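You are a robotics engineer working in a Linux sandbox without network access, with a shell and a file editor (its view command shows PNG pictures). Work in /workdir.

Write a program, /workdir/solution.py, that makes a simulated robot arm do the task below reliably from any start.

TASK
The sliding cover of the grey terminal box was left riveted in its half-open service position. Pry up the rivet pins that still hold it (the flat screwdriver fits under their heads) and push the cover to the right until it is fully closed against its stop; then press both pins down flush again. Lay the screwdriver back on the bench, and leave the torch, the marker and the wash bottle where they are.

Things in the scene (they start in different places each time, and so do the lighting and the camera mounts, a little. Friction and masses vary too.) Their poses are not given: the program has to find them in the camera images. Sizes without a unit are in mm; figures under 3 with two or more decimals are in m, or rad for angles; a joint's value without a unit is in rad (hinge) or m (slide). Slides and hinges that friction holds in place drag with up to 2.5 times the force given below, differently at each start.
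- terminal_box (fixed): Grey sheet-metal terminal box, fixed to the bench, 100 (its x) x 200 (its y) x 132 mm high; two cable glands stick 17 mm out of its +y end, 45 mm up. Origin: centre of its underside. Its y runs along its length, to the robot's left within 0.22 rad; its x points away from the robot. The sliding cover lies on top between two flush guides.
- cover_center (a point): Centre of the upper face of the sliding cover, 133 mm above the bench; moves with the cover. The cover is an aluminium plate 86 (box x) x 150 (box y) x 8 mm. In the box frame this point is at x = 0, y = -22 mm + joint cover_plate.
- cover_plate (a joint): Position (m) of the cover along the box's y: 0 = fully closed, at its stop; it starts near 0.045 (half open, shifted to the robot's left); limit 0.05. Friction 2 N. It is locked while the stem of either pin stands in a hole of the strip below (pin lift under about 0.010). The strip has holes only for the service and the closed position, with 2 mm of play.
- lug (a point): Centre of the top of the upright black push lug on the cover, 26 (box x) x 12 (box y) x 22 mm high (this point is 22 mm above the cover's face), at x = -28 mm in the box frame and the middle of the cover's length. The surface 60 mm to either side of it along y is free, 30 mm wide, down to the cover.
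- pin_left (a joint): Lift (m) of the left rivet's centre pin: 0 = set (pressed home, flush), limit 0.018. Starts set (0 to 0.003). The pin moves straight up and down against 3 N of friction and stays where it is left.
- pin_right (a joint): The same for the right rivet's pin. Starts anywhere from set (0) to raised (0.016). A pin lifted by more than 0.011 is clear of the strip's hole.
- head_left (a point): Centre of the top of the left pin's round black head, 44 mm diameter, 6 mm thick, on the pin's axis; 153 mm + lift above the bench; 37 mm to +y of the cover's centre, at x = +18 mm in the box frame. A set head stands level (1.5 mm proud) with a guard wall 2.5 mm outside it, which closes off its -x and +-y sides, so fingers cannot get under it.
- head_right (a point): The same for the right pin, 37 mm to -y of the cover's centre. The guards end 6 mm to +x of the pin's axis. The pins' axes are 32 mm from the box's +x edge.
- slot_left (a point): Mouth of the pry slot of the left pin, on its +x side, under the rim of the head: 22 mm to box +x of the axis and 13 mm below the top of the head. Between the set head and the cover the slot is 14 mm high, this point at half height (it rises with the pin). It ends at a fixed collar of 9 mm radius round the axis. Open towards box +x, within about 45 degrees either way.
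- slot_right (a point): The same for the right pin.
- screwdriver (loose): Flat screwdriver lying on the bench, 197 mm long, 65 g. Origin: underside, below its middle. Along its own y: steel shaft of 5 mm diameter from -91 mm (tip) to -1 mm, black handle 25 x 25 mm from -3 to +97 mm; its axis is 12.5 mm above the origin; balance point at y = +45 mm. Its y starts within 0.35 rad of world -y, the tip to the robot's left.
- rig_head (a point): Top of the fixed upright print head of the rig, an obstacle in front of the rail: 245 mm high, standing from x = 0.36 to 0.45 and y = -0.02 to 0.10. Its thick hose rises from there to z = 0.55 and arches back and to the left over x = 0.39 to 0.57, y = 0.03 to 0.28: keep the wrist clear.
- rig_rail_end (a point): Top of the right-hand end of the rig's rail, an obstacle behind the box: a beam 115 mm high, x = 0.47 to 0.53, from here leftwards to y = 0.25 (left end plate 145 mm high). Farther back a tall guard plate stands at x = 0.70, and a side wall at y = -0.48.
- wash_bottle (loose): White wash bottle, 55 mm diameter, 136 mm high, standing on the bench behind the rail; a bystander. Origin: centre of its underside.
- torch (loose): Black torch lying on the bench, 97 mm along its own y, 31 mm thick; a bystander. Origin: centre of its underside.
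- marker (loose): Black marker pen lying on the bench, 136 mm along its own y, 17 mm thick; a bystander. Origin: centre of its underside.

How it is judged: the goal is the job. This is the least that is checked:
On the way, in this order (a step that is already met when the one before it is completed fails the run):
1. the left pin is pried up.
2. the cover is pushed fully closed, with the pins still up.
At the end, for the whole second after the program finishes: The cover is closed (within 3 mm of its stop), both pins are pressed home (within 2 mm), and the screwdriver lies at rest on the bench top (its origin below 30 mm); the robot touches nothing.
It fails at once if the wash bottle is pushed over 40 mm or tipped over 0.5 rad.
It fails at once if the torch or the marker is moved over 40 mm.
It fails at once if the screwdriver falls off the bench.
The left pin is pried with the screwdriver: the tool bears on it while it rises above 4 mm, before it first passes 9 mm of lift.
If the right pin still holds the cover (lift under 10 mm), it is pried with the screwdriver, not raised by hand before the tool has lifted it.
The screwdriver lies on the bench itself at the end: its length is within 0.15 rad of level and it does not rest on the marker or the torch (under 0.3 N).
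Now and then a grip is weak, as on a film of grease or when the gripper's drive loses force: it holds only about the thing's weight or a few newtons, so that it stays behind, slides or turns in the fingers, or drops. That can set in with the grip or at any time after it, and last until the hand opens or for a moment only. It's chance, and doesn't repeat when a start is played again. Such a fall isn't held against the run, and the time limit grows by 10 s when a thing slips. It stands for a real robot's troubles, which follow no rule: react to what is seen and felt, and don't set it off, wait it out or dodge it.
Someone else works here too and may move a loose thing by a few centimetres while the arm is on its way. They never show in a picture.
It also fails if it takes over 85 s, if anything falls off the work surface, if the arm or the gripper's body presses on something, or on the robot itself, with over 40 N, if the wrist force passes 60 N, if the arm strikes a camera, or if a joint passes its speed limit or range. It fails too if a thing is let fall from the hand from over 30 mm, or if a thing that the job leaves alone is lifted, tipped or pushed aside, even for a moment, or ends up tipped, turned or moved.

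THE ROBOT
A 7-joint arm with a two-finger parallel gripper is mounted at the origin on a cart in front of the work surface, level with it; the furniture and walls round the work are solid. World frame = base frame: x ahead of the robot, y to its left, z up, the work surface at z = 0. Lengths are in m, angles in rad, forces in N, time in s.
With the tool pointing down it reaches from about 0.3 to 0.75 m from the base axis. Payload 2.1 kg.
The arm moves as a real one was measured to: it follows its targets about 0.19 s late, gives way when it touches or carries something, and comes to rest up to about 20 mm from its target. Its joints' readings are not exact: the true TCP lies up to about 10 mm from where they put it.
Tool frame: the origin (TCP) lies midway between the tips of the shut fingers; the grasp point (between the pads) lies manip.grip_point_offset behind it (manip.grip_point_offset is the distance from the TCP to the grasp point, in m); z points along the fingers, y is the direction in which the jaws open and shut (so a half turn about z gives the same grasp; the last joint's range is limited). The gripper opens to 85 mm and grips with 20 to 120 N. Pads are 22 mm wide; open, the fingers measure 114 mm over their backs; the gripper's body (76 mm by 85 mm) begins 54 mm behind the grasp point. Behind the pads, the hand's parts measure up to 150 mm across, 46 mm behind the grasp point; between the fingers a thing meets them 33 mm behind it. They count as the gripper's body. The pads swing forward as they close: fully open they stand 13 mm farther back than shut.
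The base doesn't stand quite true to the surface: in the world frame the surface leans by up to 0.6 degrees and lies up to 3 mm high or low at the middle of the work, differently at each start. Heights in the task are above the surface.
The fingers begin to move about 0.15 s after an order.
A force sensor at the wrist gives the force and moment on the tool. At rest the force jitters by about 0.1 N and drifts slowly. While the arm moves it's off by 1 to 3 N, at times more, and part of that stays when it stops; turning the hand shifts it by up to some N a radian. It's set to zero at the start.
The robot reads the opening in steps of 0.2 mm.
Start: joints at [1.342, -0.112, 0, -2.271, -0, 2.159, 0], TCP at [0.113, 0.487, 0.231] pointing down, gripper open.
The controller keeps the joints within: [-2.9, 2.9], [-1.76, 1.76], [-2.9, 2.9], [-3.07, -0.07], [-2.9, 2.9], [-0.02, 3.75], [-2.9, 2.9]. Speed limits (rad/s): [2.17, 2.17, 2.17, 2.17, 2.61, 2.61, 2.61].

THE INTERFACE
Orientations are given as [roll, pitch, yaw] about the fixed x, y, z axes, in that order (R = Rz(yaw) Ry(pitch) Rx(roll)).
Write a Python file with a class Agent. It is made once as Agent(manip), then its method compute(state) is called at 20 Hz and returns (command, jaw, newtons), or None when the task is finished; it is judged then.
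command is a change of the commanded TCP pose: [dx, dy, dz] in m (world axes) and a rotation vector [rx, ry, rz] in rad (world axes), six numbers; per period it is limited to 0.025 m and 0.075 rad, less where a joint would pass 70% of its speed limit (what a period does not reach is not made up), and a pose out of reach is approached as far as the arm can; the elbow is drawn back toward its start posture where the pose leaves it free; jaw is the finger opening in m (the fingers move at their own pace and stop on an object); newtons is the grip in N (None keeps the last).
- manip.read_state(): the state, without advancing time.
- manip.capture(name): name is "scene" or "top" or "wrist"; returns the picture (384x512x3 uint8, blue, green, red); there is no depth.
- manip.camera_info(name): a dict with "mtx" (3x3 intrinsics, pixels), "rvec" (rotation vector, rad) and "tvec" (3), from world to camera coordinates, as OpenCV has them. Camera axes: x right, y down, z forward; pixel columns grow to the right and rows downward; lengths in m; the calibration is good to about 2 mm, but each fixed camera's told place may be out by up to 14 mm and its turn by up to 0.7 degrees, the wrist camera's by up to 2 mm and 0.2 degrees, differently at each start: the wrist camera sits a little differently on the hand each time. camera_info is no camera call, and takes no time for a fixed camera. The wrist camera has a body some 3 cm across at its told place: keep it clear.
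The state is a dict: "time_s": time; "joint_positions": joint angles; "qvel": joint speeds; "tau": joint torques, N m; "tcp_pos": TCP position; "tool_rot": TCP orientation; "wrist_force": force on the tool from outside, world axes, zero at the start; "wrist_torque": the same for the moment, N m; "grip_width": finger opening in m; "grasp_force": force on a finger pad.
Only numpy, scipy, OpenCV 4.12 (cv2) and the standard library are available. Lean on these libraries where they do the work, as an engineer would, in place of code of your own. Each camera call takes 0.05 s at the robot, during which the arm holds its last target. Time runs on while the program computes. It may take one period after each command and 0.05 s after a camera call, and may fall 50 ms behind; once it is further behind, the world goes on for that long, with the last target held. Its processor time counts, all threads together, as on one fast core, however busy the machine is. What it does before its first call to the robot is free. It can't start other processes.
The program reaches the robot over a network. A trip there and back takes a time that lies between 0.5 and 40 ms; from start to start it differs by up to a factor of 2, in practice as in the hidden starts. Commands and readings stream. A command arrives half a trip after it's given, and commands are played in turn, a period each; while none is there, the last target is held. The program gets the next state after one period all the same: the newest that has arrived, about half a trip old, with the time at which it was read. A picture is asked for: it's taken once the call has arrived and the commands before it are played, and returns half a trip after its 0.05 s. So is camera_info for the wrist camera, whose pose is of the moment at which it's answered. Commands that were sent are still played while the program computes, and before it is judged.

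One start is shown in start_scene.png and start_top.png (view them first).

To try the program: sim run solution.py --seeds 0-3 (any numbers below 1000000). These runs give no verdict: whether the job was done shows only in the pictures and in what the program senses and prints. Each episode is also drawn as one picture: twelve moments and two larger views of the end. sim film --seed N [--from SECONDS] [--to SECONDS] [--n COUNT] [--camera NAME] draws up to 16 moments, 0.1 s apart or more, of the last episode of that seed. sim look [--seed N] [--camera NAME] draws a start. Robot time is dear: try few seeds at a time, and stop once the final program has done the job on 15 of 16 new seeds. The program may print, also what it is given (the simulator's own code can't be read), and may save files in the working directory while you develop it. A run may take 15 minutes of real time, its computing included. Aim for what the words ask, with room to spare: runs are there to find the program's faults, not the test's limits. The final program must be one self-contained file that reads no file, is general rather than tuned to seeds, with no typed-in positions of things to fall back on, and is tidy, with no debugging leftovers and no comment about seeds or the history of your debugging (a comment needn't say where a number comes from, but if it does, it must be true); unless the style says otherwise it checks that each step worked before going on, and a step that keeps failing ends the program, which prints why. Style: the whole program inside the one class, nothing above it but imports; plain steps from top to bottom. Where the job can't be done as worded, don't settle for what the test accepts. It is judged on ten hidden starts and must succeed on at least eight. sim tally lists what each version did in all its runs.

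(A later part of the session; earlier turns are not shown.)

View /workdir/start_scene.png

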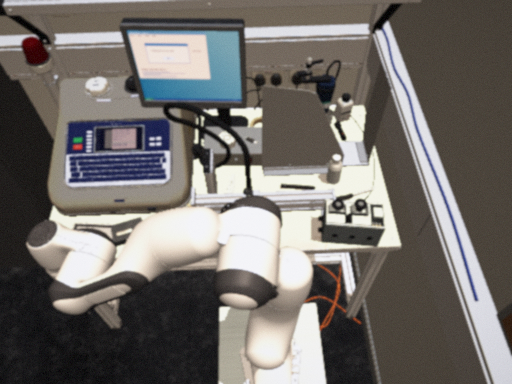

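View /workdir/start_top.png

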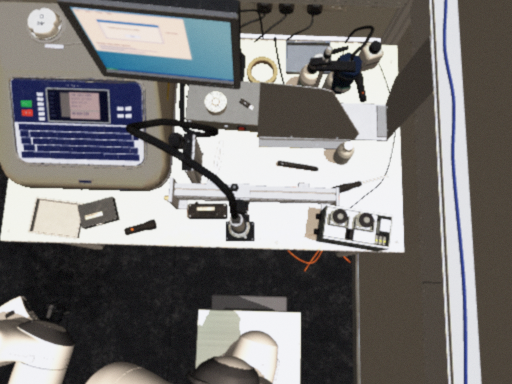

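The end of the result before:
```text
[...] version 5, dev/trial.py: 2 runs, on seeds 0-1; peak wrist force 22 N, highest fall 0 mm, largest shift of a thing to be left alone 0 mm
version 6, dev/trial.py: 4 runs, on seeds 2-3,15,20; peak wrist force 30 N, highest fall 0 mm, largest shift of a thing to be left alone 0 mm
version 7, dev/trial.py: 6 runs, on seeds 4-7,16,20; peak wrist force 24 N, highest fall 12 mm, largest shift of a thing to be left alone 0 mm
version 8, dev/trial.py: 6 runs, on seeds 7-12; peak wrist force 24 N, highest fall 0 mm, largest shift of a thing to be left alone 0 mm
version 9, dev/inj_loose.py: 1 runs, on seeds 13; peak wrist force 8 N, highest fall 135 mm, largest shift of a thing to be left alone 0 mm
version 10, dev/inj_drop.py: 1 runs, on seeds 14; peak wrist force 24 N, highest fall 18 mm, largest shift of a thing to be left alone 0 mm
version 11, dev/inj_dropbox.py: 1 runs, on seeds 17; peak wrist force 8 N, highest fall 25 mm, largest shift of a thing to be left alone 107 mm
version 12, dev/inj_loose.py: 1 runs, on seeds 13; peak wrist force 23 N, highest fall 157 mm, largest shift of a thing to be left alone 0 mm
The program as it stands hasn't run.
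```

```bash
cd /workdir && sed -n 310,455p solution.py
```

```bash
cd /workdir && sim run solution.py --seeds 100-103
```

```text
            yield from self.search_for_handle()

    def close_cover(self):
        """Pushes the lug to the right with the shut fingers until the stop is felt."""
        self.jaw, self.newtons = 0.0, 60
        left = self.heading(self.box_yaw + np.pi / 2)
        open_heads = self.heads
        yield from self.rise_to(0.21)
        for _ in range(3):
            lug = self.heads.mean(axis=0) - 0.049 * self.heading(self.box_yaw)
            beside_lug = np.r_[(lug + 0.030 * left)[:2], self.set_height - 0.011]
            yield from self.move(self.at_height(beside_lug, 0.20), self.down(self.box_yaw))
            yield from self.move(beside_lug, speed=0.1, settle=0.2)
            stopped = yield from self.feel(-left, 0.09, 14, speed=0.04)
            yield from self.move(self.pose[0] + 0.008 * left)
            yield from self.rise_to(0.21)
            self.heads = open_heads - self.COVER_TRAVEL * left
            yield from self.measure_lifts()
            travel = (open_heads - self.heads).mean(axis=0) @ left
            self.say(f"the cover has moved {travel * 1000:.1f} mm")
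            if stopped and travel > self.COVER_TRAVEL - 0.006:
                return
        raise self.Failure("the cover does not close")

    def set_pins(self):
        """Presses each head down with the shut fingers until it goes no further."""
        standing = [self.RIGHT, self.LEFT]
        away_from_wall = Rotation.from_euler("x", -0.12) * self.down(0.4)
        for _ in range(3):
            firm = {}
            for pin in standing:
                yield from self.move(self.at_height(self.heads[pin], 0.195), away_from_wall)
                yield from self.move(self.heads[pin] + 0.006 * self.UP, speed=0.1)
                firm[pin] = yield from self.feel(-self.UP, 0.06, 16, speed=0.035)
                yield from self.rise_to(0.195)
            lifts = yield from self.measure_lifts()
            standing = [pin for pin in standing if not firm[pin] or lifts[pin] > 0.005]
            if not standing:
                return
        raise self.Failure("a pin does not go home")

    def measure_lifts(self):
        """Looks at the heads from just above; returns the left and the right pin's lift."""
        for ahead in (0.055, 0.075):
            above = self.heads.mean(axis=0) + Rotation.from_euler("z", self.box_yaw).apply([ahead, 0.011, 0])
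            yield from self.move(self.at_height(above, self.CARRY_HEIGHT), self.down(self.box_yaw), settle=0.4)
            if self.locate_box(self.look()):
                lifts = self.heads[:, 2] - self.set_height
                self.say(f"pin lifts: left {lifts[0] * 1000:.1f} mm, right {lifts[1] * 1000:.1f} mm")
                return lifts
        raise self.Failure("the pin heads are not to be seen")

    def locate_box(self, view):
        """Updates the heads' places; while the left pin is still set, they also place the box and the bench."""
        heads = self.find_heads(view)
        if heads is None:
            return False
        self.heads = heads
        if not self.pins_touched:
            self.set_height = heads[self.LEFT, 2] - 0.0015
            self.bench = self.set_height - self.HEAD_TOP
            along = heads[self.LEFT] - heads[self.RIGHT]
            self.box_yaw = np.arctan2(-along[0], along[1])
            self.box_centre = heads.mean(axis=0) - Rotation.from_euler("z", self.box_yaw).apply([0.018, 0.023, 0])
            self.pry_yaw = max(self.box_yaw, 0.0)    # the hand is never angled towards the side wall
        return True

    # ------------------------------------------------------------------ choosing the grasp

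    def plan_grasp(self):
        """The plainest grasp that leaves room round the hand: position, rotation and that room."""
        front, yaw = np.r_[self.handle[:2], self.bench], self.handle[2]
        options = []
        for behind in (0.018, 0.035, 0.055):
            for pitch in (0, 0.15, -0.15, 0.3, -0.3):
                for roll in (0, 0.1, -0.1, 0.2, -0.2):
                    for twist in (0, 0.15, -0.15):
                        rotation = self.down(yaw + twist, pitch, roll)
                        grip = front + behind * self.heading(yaw) + self.AXIS_HEIGHT * self.UP
                        position = grip + rotation.apply([0, 0, self.AXIS_HEIGHT - self.fingertip_drop(rotation)])
                        room = self.clearance(position + rotation.apply(self.hand))
                        if twist:    # closing will swing the screwdriver into line with the fingers
                            ends = grip + np.outer([0.1 - behind, -0.09 - behind], self.heading(yaw + twist))
                            room = min(room, self.clearance(ends))
                        awkward = 0.06 * behind + 0.012 * abs(pitch) + 0.04 * abs(roll) + 0.02 * abs(twist)
                        options.append((min(room, 0.015) - awkward, position, rotation, room))
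        return max(options, key=lambda option: option[0])[1:]

    def hand_points(self):
        """Points on the half-open hand, the wrist and the camera, in the tool frame."""
        sections = [(0.0, 0.011, 0.031), (0.035, 0.014, 0.040), (0.055, 0.019, 0.055), (0.075, 0.014, 0.063),
                    (0.095, 0.014, 0.068), (0.073, 0.038, 0.043), (0.11, 0.038, 0.043), (0.15, 0.040, 0.043),
                    (0.20, 0.044, 0.044), (0.28, 0.044, 0.044), (0.36, 0.040, 0.040)]
        rim = [(x, y) for x in (-1, 0, 1) for y in (-1, -0.5, 0, 0.5, 1) if max(abs(x), abs(y)) == 1]
        points = [(x * half_x, y * half_y, -back) for back, half_x, half_y in sections for x, y in rim]
        camera = [(-0.079 + 0.017 * x, -0.017 + 0.017 * y, -back) for back in (0.127, 0.157) for x, y in rim]
        wrist_bulge = [(x, y, -back) for back in (0.173, 0.21) for x, y in ((0.081, 0.045), (0.045, 0.081))]
        return np.array(points + camera + wrist_bulge)

    def clearance(self, points):
        """The least distance from the points to the rig, the terminal box and the bottle."""
        def to_block(p, low, high):
            excess = np.maximum(np.subtract(low, p), np.subtract(p, high))
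            return np.linalg.norm(np.maximum(excess, 0), axis=1) + np.minimum(excess.max(axis=1), 0)

        points = points - self.bench * self.UP
        in_box = Rotation.from_euler("z", -self.box_yaw).apply(points - self.box_centre * [1, 1, 0])
        to_bottle = np.linalg.norm(points[:, :2] - self.bottle, axis=1) - self.BOTTLE_RADIUS - 0.003
        distances = [to_block(points, *block) for block in self.RIG]
        distances.append(to_block(in_box, (-0.05, -0.1, -1), (0.05, 0.125, 0.172)))
        distances.append(np.maximum(to_bottle, points[:, 2] - self.BOTTLE_TOP))
        return np.min(distances)

    def fingertip_drop(self, rotation):
        """How far the lowest corner of the half-open fingers lies below the TCP."""
        corners = [(x, y, -0.003) for x in (-0.011, 0.011) for y in (-0.03, 0.03)]
        return -rotation.apply(corners)[:, 2].min()

    # ------------------------------------------------------------------ seeing

    def look(self):
        """A wrist picture: (grey image, projection matrix, camera position)."""
        image = cv2.cvtColor(self.manip.capture("wrist"), cv2.COLOR_BGR2GRAY)
        info = self.manip.camera_info("wrist")
        rotation, shift = cv2.Rodrigues(np.asarray(info["rvec"], float))[0], np.ravel(info["tvec"])
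        return image.astype(np.float32), info["mtx"] @ np.c_[rotation, shift], -rotation.T @ shift

    @staticmethod
    def project(view, points):
        pixels = points @ view[1][:, :3].T + view[1][:, 3]
        return pixels[..., :2] / pixels[..., 2:]

    @staticmethod
    def sample(view, pixels):
        return map_coordinates(view[0], [pixels[..., 1], pixels[..., 0]], order=1, mode="nearest")

    @staticmethod
    def edge_map(view, low, high, height, step):
        """Direction of the edges (dark to bright) in a level plane; rows run along x, columns along y."""
        to_world = np.array([[0, step, low[0]], [step, 0, low[1]], [0, 0, height], [0, 0, 1]])
        rows, columns = (np.subtract(high, low) / step).astype(int)
        plan = cv2.warpPerspective(cv2.GaussianBlur(view[0], (0, 0), 0.8), view[1] @ to_world, (columns, rows),
                                   flags=cv2.WARP_INVERSE_MAP | cv2.INTER_LINEAR, borderMode=cv2.BORDER_REPLICATE)
        gradient = np.array(np.gradient(cv2.GaussianBlur(np.log(plan + 10), (0, 0), 0.7)))
        return gradient / np.sqrt((gradient ** 2).sum(axis=0) + 0.05 ** 2)
```

```text
seed 100: ran (51.73 s, 0.23 s of it while the program computed)
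  peaks (forces smoothed over 0.04 s; joint_speed as a share of its limit): {'wrist_N': 22.75, 'joint_speed': 0.53}
  printed:
     16.8 s  pin lifts: left 1.5 mm, right 7.9 mm
     28.9 s  pin lifts: left 16.6 mm, right 16.8 mm
     43.2 s  pin lifts: left 17.3 mm, right 17.6 mm
     43.2 s  the cover has moved 44.7 mm
     50.3 s  pin lifts: left -1.7 mm, right -1.2 mm
     50.3 s  done: cover closed, pins set, screwdriver on the bench
seed 101: ran (50.16 s, 0.2 s of it while the program computed)
  peaks (forces smoothed over 0.04 s; joint_speed as a share of its limit): {'wrist_N': 23.98, 'joint_speed': 0.54}
  printed:
     15.3 s  pin lifts: left 1.5 mm, right 6.3 mm
     28.1 s  pin lifts: left 19.4 mm, right 19.9 mm
     41.5 s  pin lifts: left 20.9 mm, right 21.2 mm
     41.5 s  the cover has moved 45.5 mm
     48.7 s  pin lifts: left 1.4 mm, right 2.5 mm
     48.7 s  done: cover closed, pins set, screwdriver on the bench
seed 102: ran (50.98 s, 0.23 s of it while the program computed)
  peaks (forces smoothed over 0.04 s; joint_speed as a share of its limit): {'wrist_N': 23.57, 'joint_speed': 0.52}; upsets: ['screwdriver was moved 26 mm at 6.3 s']
  printed:
     16.4 s  pin lifts: left 1.5 mm, right -1.0 mm
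     28.5 s  pin lifts: left 16.9 mm, right 15.8 mm
     42.5 s  pin lifts: left 17.8 mm, right 16.5 mm
     42.5 s  the cover has moved 45.0 mm
     49.6 s  pin lifts: left -0.7 mm, right -2.5 mm
     49.6 s  done: cover closed, pins set, screwdriver on the bench
seed 103: ran (51.49 s, 0.24 s of it while the program computed)
  peaks (forces smoothed over 0.04 s; joint_speed as a share of its limit): {'wrist_N': 22.63, 'joint_speed': 0.51}; upsets: ['screwdriver was moved 18 mm at 6.2 s']
  printed:
     16.5 s  pin lifts: left 1.5 mm, right 5.6 mm
     28.6 s  pin lifts: left 17.7 mm, right 17.5 mm
     42.8 s  pin lifts: left 18.8 mm, right 19.0 mm
     42.8 s  the cover has moved 45.7 mm
     50.0 s  pin lifts: left -0.6 mm, right -0.0 mm
     50.0 s  done: cover closed, pins set, screwdriver on the bench
seed 100 drawn, picture: /workdir/pics/film_34_100.png
seed 101 drawn, picture: /workdir/pics/film_34_101.png
seed 102 drawn, picture: /workdir/pics/film_34_102.png
seed 103 drawn, picture: /workdir/pics/film_34_103.png
4 run
```

View /workdir/pics/film_34_101.png

View /workdir/pics/film_34_102.png

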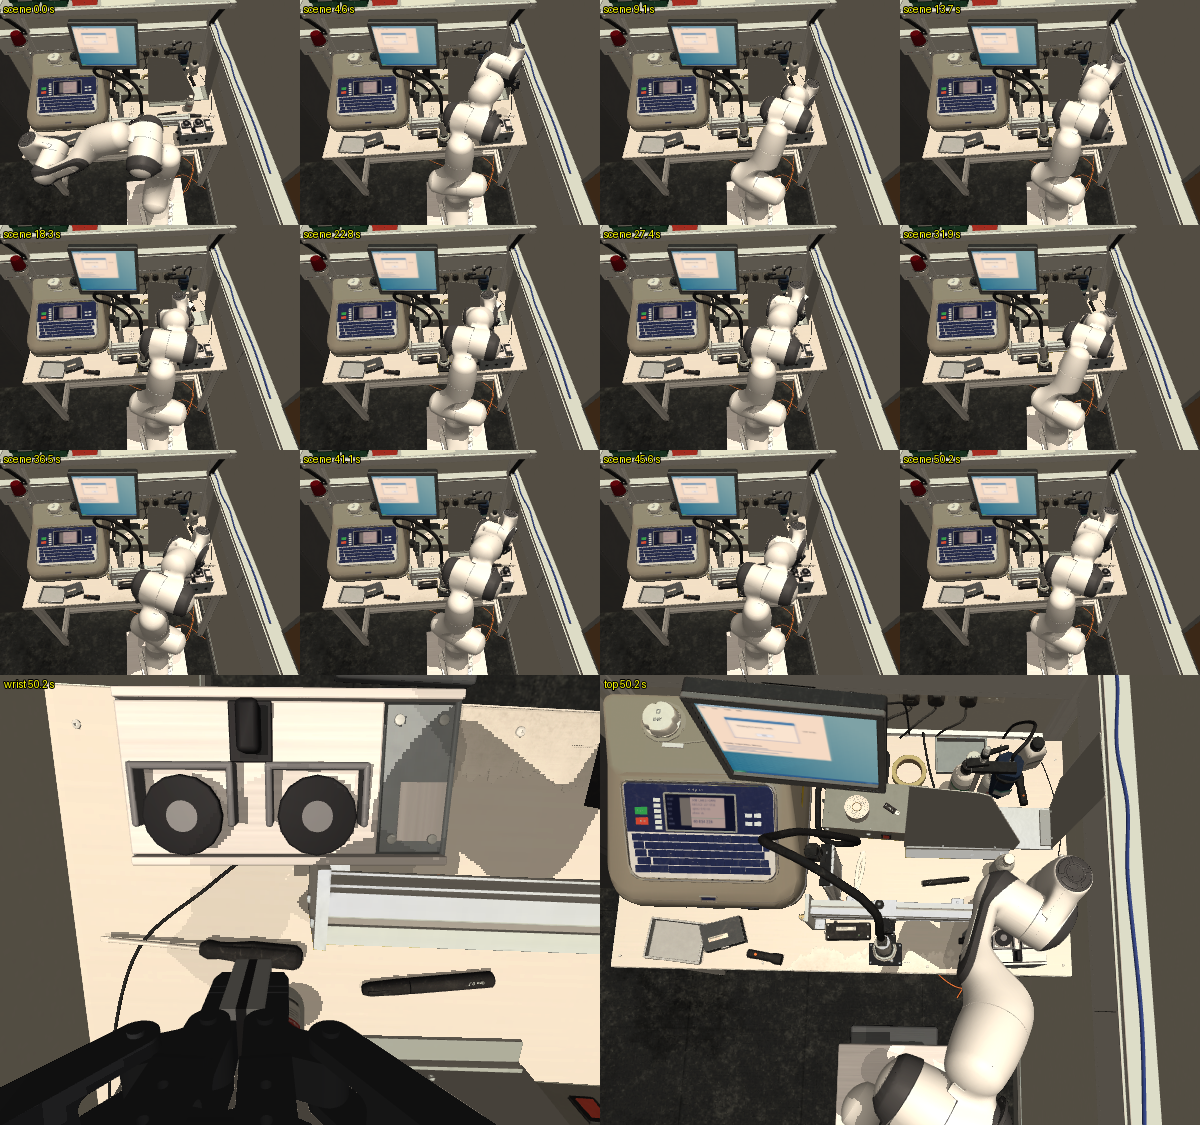

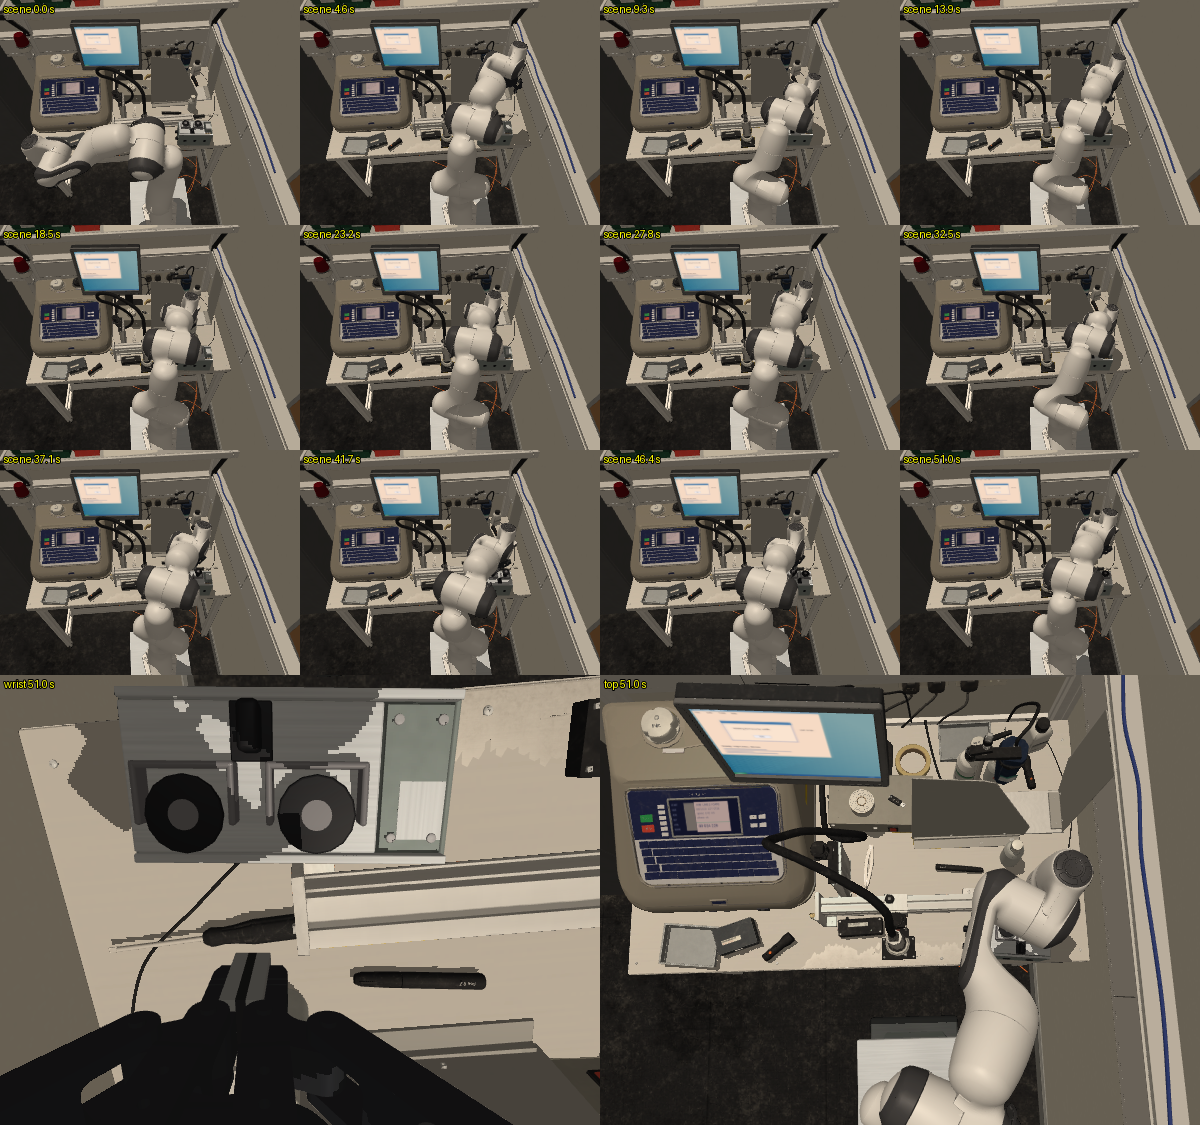

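```bash
cd /workdir && sim run solution.py --seeds 104-109
```

```text
seed 104: ran (49.58 s, 0.2 s of it while the program computed)
  peaks (forces smoothed over 0.04 s; joint_speed as a share of its limit): {'wrist_N': 23.27, 'joint_speed': 0.52}
  printed:
     15.5 s  pin lifts: left 1.5 mm, right 7.3 mm
     28.1 s  pin lifts: left 18.1 mm, right 17.5 mm
     41.1 s  pin lifts: left 18.4 mm, right 18.1 mm
     41.1 s  the cover has moved 44.9 mm
     48.2 s  pin lifts: left -0.3 mm, right -0.4 mm
     48.2 s  done: cover closed, pins set, screwdriver on the bench
seed 105: ran (51.1 s, 0.2 s of it while the program computed)
  peaks (forces smoothed over 0.04 s; joint_speed as a share of its limit): {'wrist_N': 24.26, 'joint_speed': 0.63}; upsets: ['screwdriver was moved 29 mm at 6.7 s']
  printed:
     16.2 s  pin lifts: left 1.5 mm, right 6.7 mm
     28.7 s  pin lifts: left 17.6 mm, right 18.2 mm
     42.4 s  pin lifts: left 17.9 mm, right 18.9 mm
     42.4 s  the cover has moved 45.7 mm
     49.7 s  pin lifts: left -0.9 mm, right 0.3 mm
     49.7 s  done: cover closed, pins set, screwdriver on the bench
seed 106: ran (51.15 s, 0.23 s of it while the program computed)
  peaks (forces smoothed over 0.04 s; joint_speed as a share of its limit): {'wrist_N': 23.3, 'joint_speed': 0.58}
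  printed:
     15.8 s  pin lifts: left 1.5 mm, right -0.6 mm
     28.7 s  pin lifts: left 17.2 mm, right 17.1 mm
     42.4 s  pin lifts: left 17.6 mm, right 17.5 mm
     42.4 s  the cover has moved 45.7 mm
     49.7 s  pin lifts: left -1.4 mm, right -1.3 mm
     49.7 s  done: cover closed, pins set, screwdriver on the bench
seed 107: ran (55.2 s, 0.28 s of it while the program computed)
  peaks (forces smoothed over 0.04 s; joint_speed as a share of its limit): {'wrist_N': 23.96, 'joint_speed': 0.55}
  printed:
     11.4 s  the grip is weak; looking again
     21.9 s  pin lifts: left 1.5 mm, right 11.0 mm
     33.9 s  pin lifts: left 19.3 mm, right 19.7 mm
     46.8 s  pin lifts: left 20.1 mm, right 20.8 mm
     46.8 s  the cover has moved 45.1 mm
     53.8 s  pin lifts: left 1.2 mm, right 2.0 mm
     53.8 s  done: cover closed, pins set, screwdriver on the bench
seed 108: ran (47.11 s, 0.18 s of it while the program computed)
  peaks (forces smoothed over 0.04 s; joint_speed as a share of its limit): {'wrist_N': 22.03, 'joint_speed': 0.49}; upsets: ['screwdriver was moved 27 mm at 6.3 s']
  printed:
     16.4 s  pin lifts: left 1.5 mm, right 15.5 mm
     24.4 s  pin lifts: left 19.5 mm, right 15.4 mm
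     38.7 s  pin lifts: left 20.6 mm, right 16.8 mm
     38.7 s  the cover has moved 45.6 mm
     45.7 s  pin lifts: left 1.7 mm, right 1.4 mm
     45.7 s  done: cover closed, pins set, screwdriver on the bench
seed 109: ran (45.22 s, 0.16 s of it while the program computed)
  peaks (forces smoothed over 0.04 s; joint_speed as a share of its limit): {'wrist_N': 23.09, 'joint_speed': 0.45}
  printed:
     15.9 s  pin lifts: left 1.5 mm, right 16.4 mm
     23.7 s  pin lifts: left 19.7 mm, right 17.7 mm
     37.0 s  pin lifts: left 20.7 mm, right 18.8 mm
     37.0 s  the cover has moved 45.6 mm
     43.8 s  pin lifts: left 1.7 mm, right 3.1 mm
     43.8 s  done: cover closed, pins set, screwdriver on the bench
seed 104 drawn, picture: /workdir/pics/film_40_104.png
seed 105 drawn, picture: /workdir/pics/film_40_105.png
seed 106 drawn, picture: /workdir/pics/film_40_106.png
seed 107 drawn, picture: /workdir/pics/film_40_107.png
seed 108 drawn, picture: /workdir/pics/film_40_108.png
seed 109 drawn, picture: /workdir/pics/film_40_109.png
6 run
```

```bash
cd /workdir && sim run solution.py --seeds 110-115
```

```text
seed 110: ran (50.63 s, 0.22 s of it while the program computed)
  peaks (forces smoothed over 0.04 s; joint_speed as a share of its limit): {'wrist_N': 24.11, 'joint_speed': 0.55}
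  printed:
     16.4 s  pin lifts: left 1.5 mm, right 9.8 mm
     28.4 s  pin lifts: left 19.7 mm, right 20.0 mm
     42.0 s  pin lifts: left 20.7 mm, right 20.9 mm
     42.0 s  the cover has moved 45.4 mm
     49.2 s  pin lifts: left 1.7 mm, right 2.2 mm
     49.2 s  done: cover closed, pins set, screwdriver on the bench
seed 111: ran (53.61 s, 0.21 s of it while the program computed)
  peaks (forces smoothed over 0.04 s; joint_speed as a share of its limit): {'wrist_N': 22.78, 'joint_speed': 0.53}
  printed:
     16.8 s  pin lifts: left 1.5 mm, right 12.3 mm
     29.0 s  pin lifts: left 19.9 mm, right 19.8 mm
     32.4 s  the hand met something on the way down
     45.1 s  pin lifts: left 20.9 mm, right 21.1 mm
     45.1 s  the cover has moved 44.9 mm
     52.2 s  pin lifts: left 2.4 mm, right 2.3 mm
     52.2 s  done: cover closed, pins set, screwdriver on the bench
seed 112: ran (49.04 s, 0.2 s of it while the program computed)
  peaks (forces smoothed over 0.04 s; joint_speed as a share of its limit): {'wrist_N': 24.01, 'joint_speed': 0.52}
  printed:
     15.4 s  pin lifts: left 1.5 mm, right 8.2 mm
     27.6 s  pin lifts: left 19.9 mm, right 20.3 mm
     40.4 s  pin lifts: left 21.0 mm, right 22.0 mm
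     40.4 s  the cover has moved 45.5 mm
     47.6 s  pin lifts: left 2.2 mm, right 2.9 mm
     47.6 s  done: cover closed, pins set, screwdriver on the bench
seed 113: ran (49.74 s, 0.23 s of it while the program computed)
  peaks (forces smoothed over 0.04 s; joint_speed as a share of its limit): {'wrist_N': 24.23, 'joint_speed': 0.5}
  printed:
     15.7 s  pin lifts: left 1.5 mm, right 10.3 mm
     27.8 s  pin lifts: left 16.8 mm, right 16.2 mm
     40.9 s  pin lifts: left 17.6 mm, right 17.4 mm
     40.9 s  the cover has moved 45.2 mm
     48.3 s  pin lifts: left -1.5 mm, right -1.3 mm
     48.3 s  done: cover closed, pins set, screwdriver on the bench
seed 114: ran (50.6 s, 0.22 s of it while the program computed)
  peaks (forces smoothed over 0.04 s; joint_speed as a share of its limit): {'wrist_N': 23.5, 'joint_speed': 0.45}
  printed:
     16.2 s  pin lifts: left 1.5 mm, right 10.4 mm
     28.2 s  pin lifts: left 17.1 mm, right 18.3 mm
     42.0 s  pin lifts: left 18.8 mm, right 19.6 mm
     42.0 s  the cover has moved 45.1 mm
     49.2 s  pin lifts: left -0.6 mm, right 0.9 mm
     49.2 s  done: cover closed, pins set, screwdriver on the bench
seed 115: ran (56.26 s, 0.28 s of it while the program computed)
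  peaks (forces smoothed over 0.04 s; joint_speed as a share of its limit): {'wrist_N': 23.41, 'joint_speed': 0.53}
  printed:
     11.8 s  the grip is weak; looking again
     22.3 s  pin lifts: left 1.5 mm, right 4.0 mm
     34.7 s  pin lifts: left 17.2 mm, right 17.4 mm
     47.9 s  pin lifts: left 17.8 mm, right 18.7 mm
     47.9 s  the cover has moved 45.2 mm
     54.9 s  pin lifts: left -1.0 mm, right -0.2 mm
     54.9 s  done: cover closed, pins set, screwdriver on the bench
seed 110 drawn, picture: /workdir/pics/film_46_110.png
seed 111 drawn, picture: /workdir/pics/film_46_111.png
seed 112 drawn, picture: /workdir/pics/film_46_112.png
seed 113 drawn, picture: /workdir/pics/film_46_113.png
seed 114 drawn, picture: /workdir/pics/film_46_114.png
seed 115 drawn, picture: /workdir/pics/film_46_115.png
6 run
```

```bash
cd /workdir && sim tally | tail -3; sim film --seed 111 --from 31 --to 36.5 --n 12 --camera wrist
```

View /workdir/pics/film_46_111.png

```text
version 11, dev/inj_dropbox.py: 1 runs, on seeds 17; peak wrist force 8 N, highest fall 25 mm, largest shift of a thing to be left alone 107 mm
version 12, dev/inj_loose.py: 1 runs, on seeds 13; peak wrist force 23 N, highest fall 157 mm, largest shift of a thing to be left alone 0 mm
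version 13, solution.py as it stands: 16 runs, on seeds 100-115; peak wrist force 24 N, highest fall 0 mm, largest shift of a thing to be left alone 0 mm
picture: /workdir/pics/part_3_111.png
```

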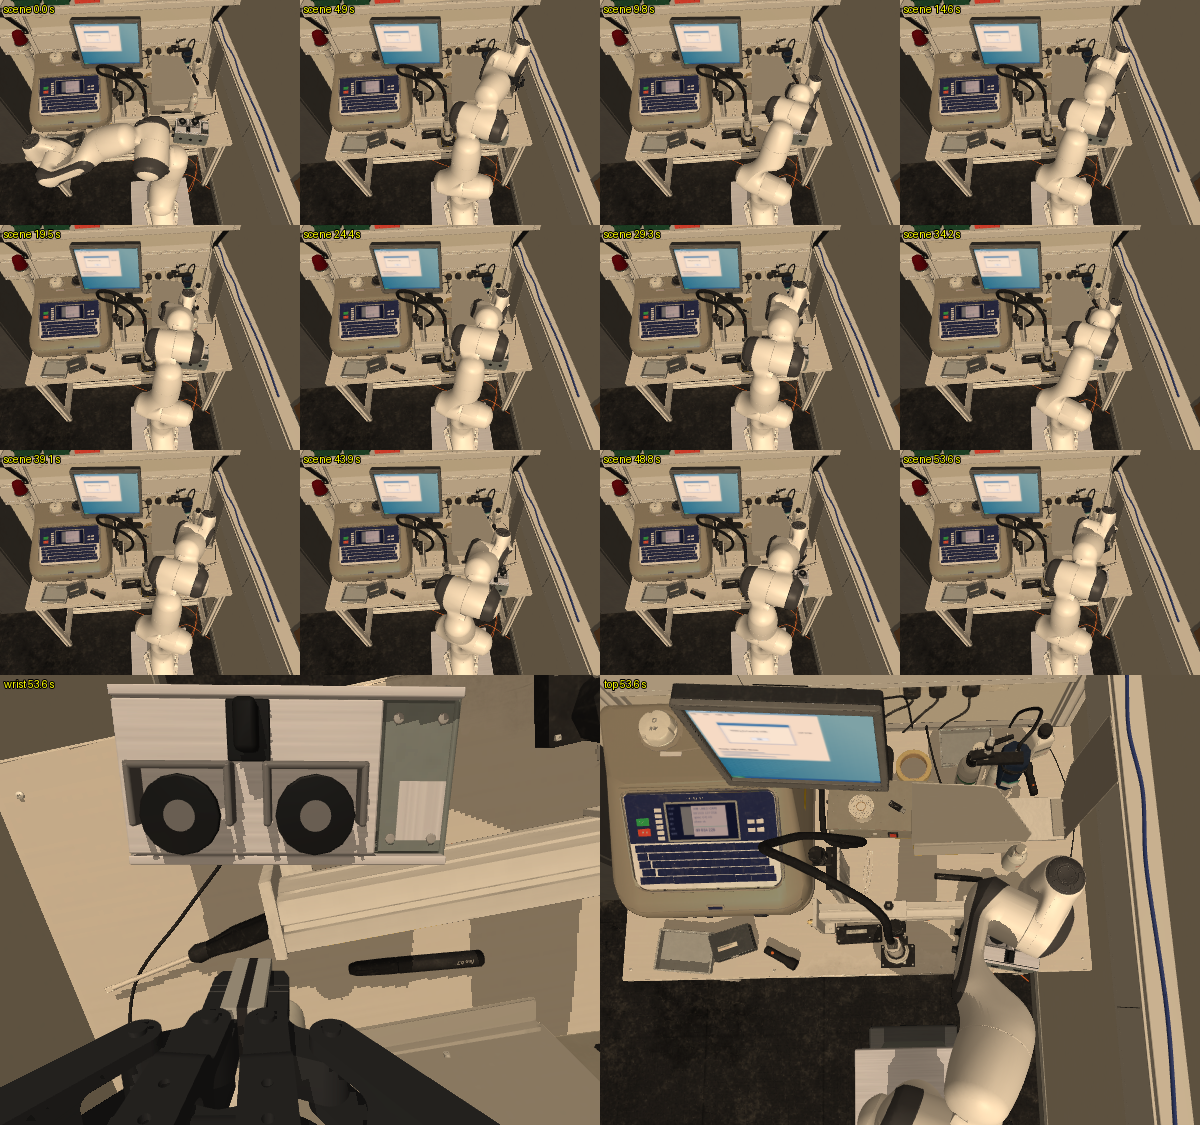

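View /workdir/pics/part_3_111.png

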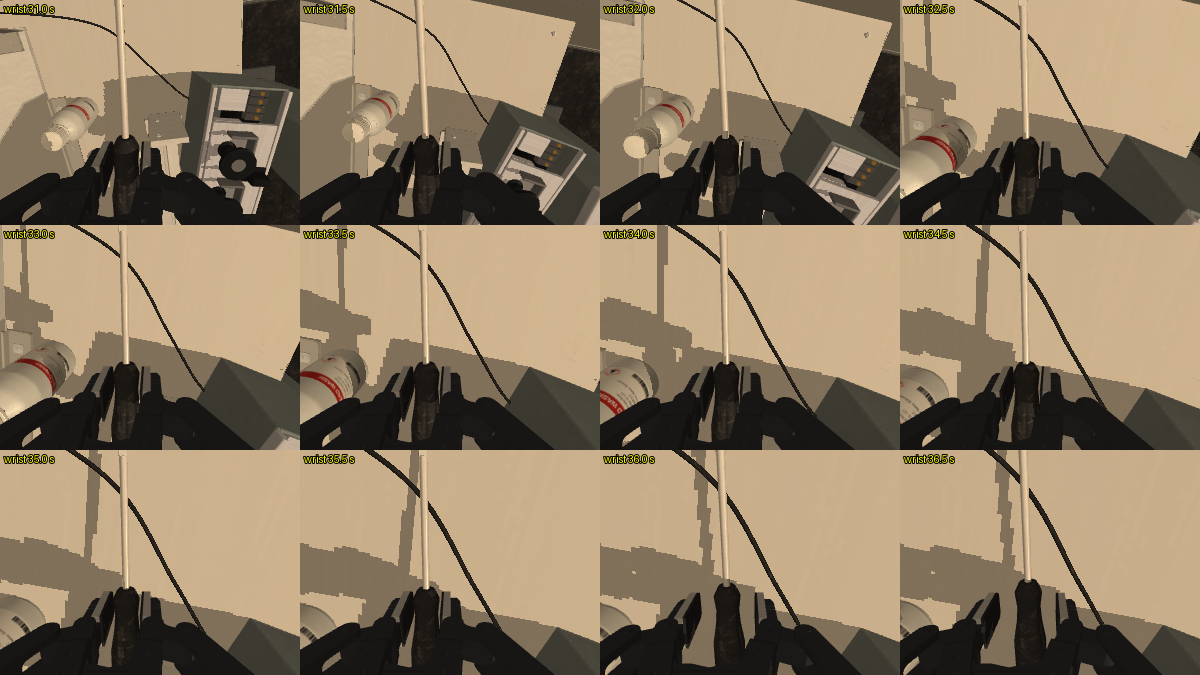

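```bash
cd /workdir && sim film --seed 111 --from 31.9 --to 33.4 --n 6 --camera top; python3 - <<'E'
import cv2,glob,numpy as np
t=[]
for s in range(100,116):
    f=sorted(glob.glob(f'pics/film_*_{s}.png'))[-1]
    im=cv2.imread(f)[675:,:600]
    im=cv2.resize(im,(450,338),interpolation=cv2.INTER_AREA)
    cv2.putText(im,str(s),(380,325),0,0.8,(0,255,255),2)
    t.append(im)
cv2.imwrite('z1.png',np.vstack([np.hstack(t[i:i+4]) for i in range(0,16,4)]))
E
```

View /workdir/z1.png

```text
picture: /workdir/pics/part_4_111.png
```

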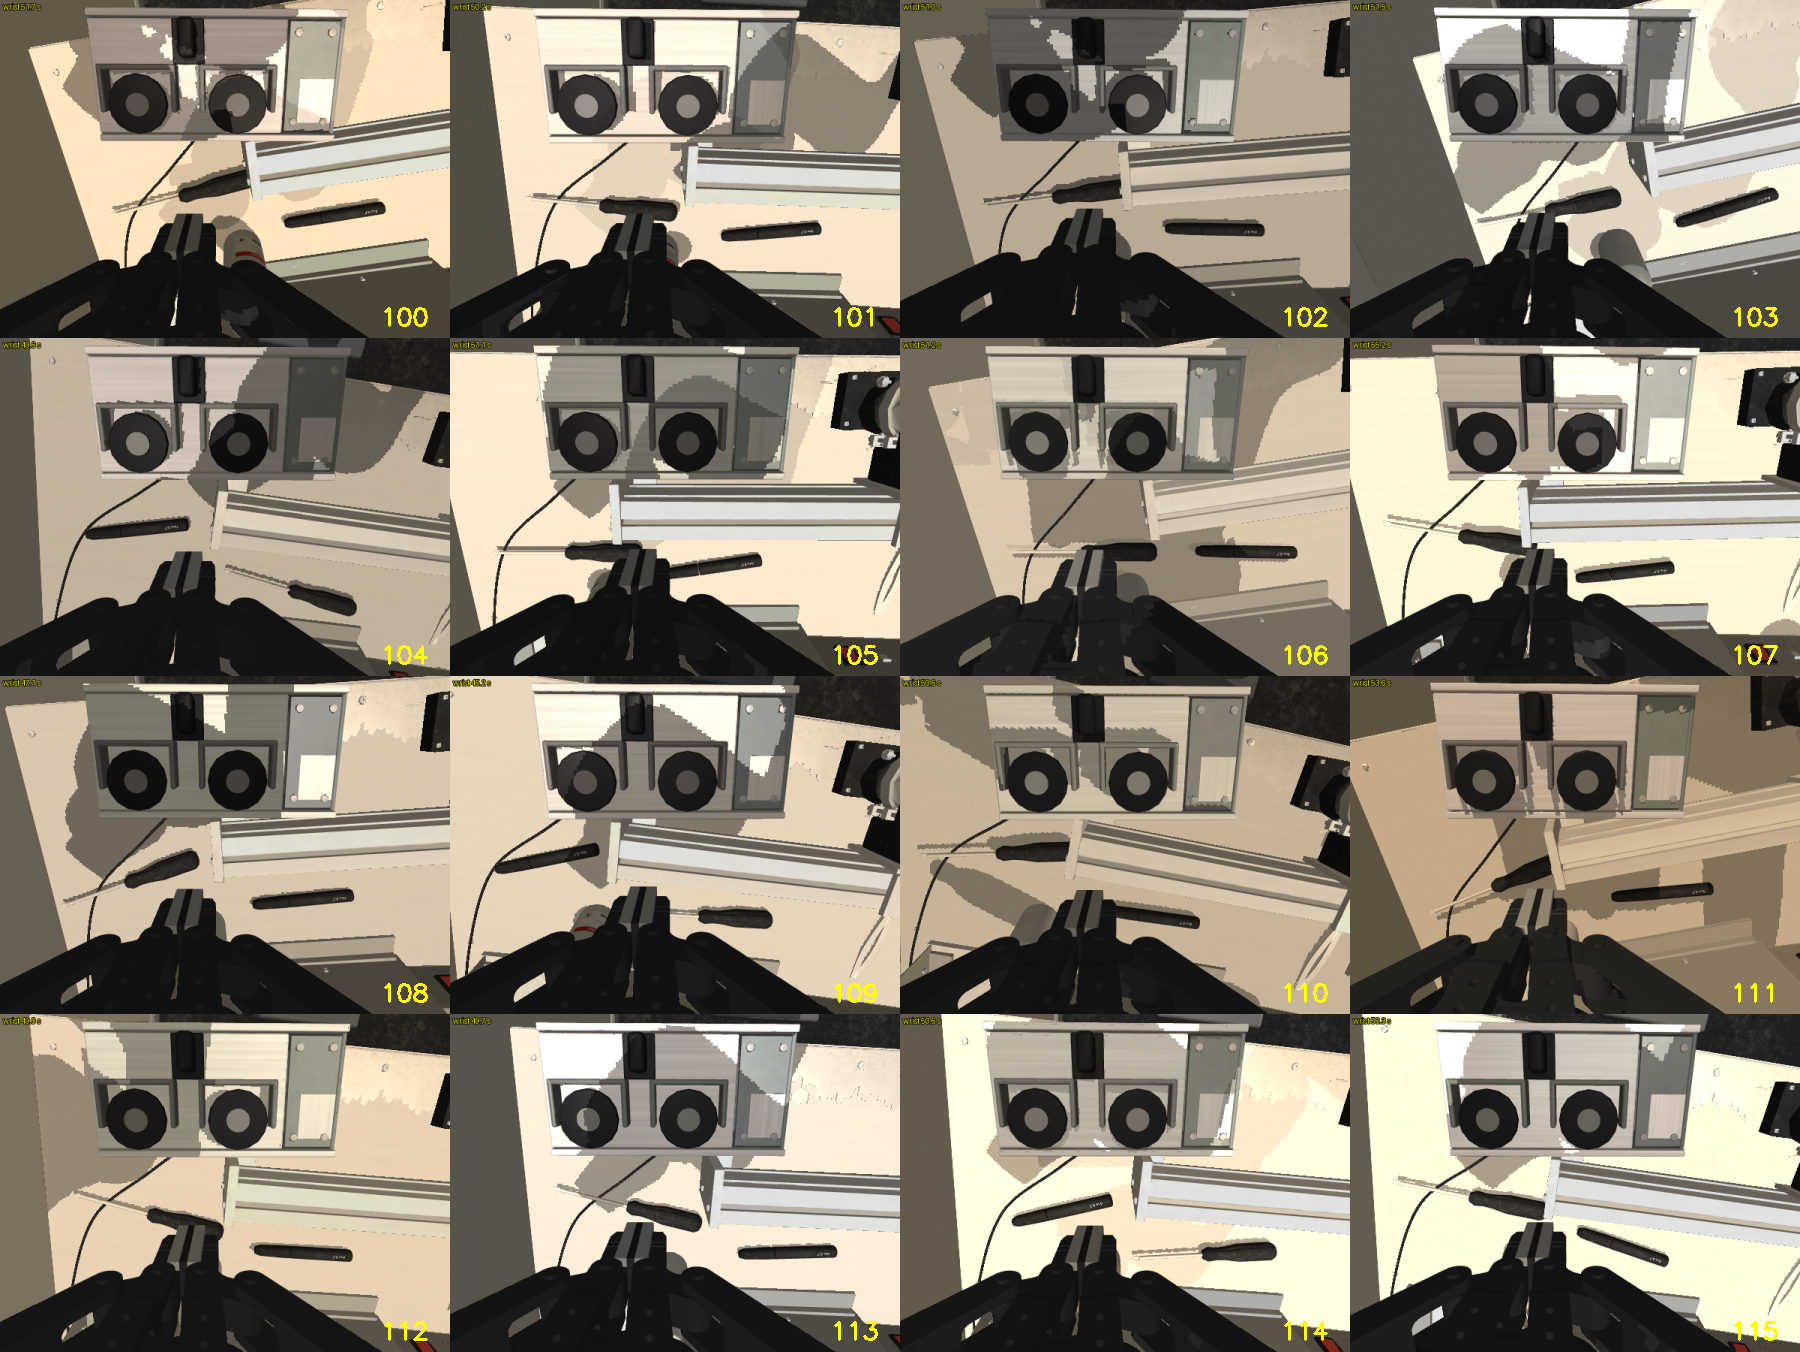

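View /workdir/pics/part_4_111.png

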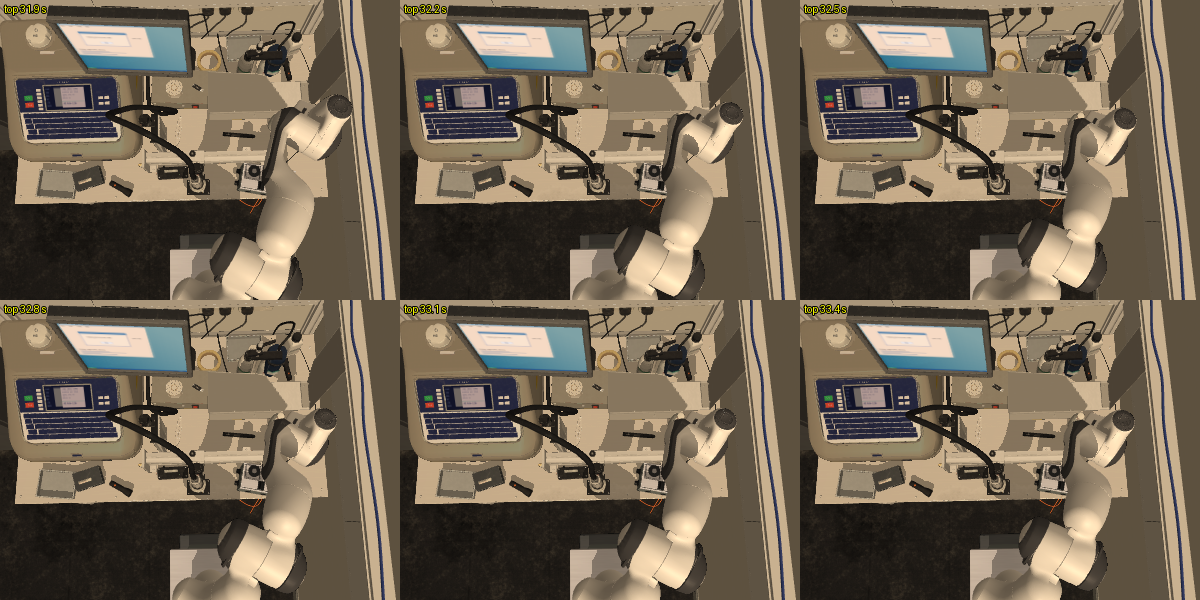

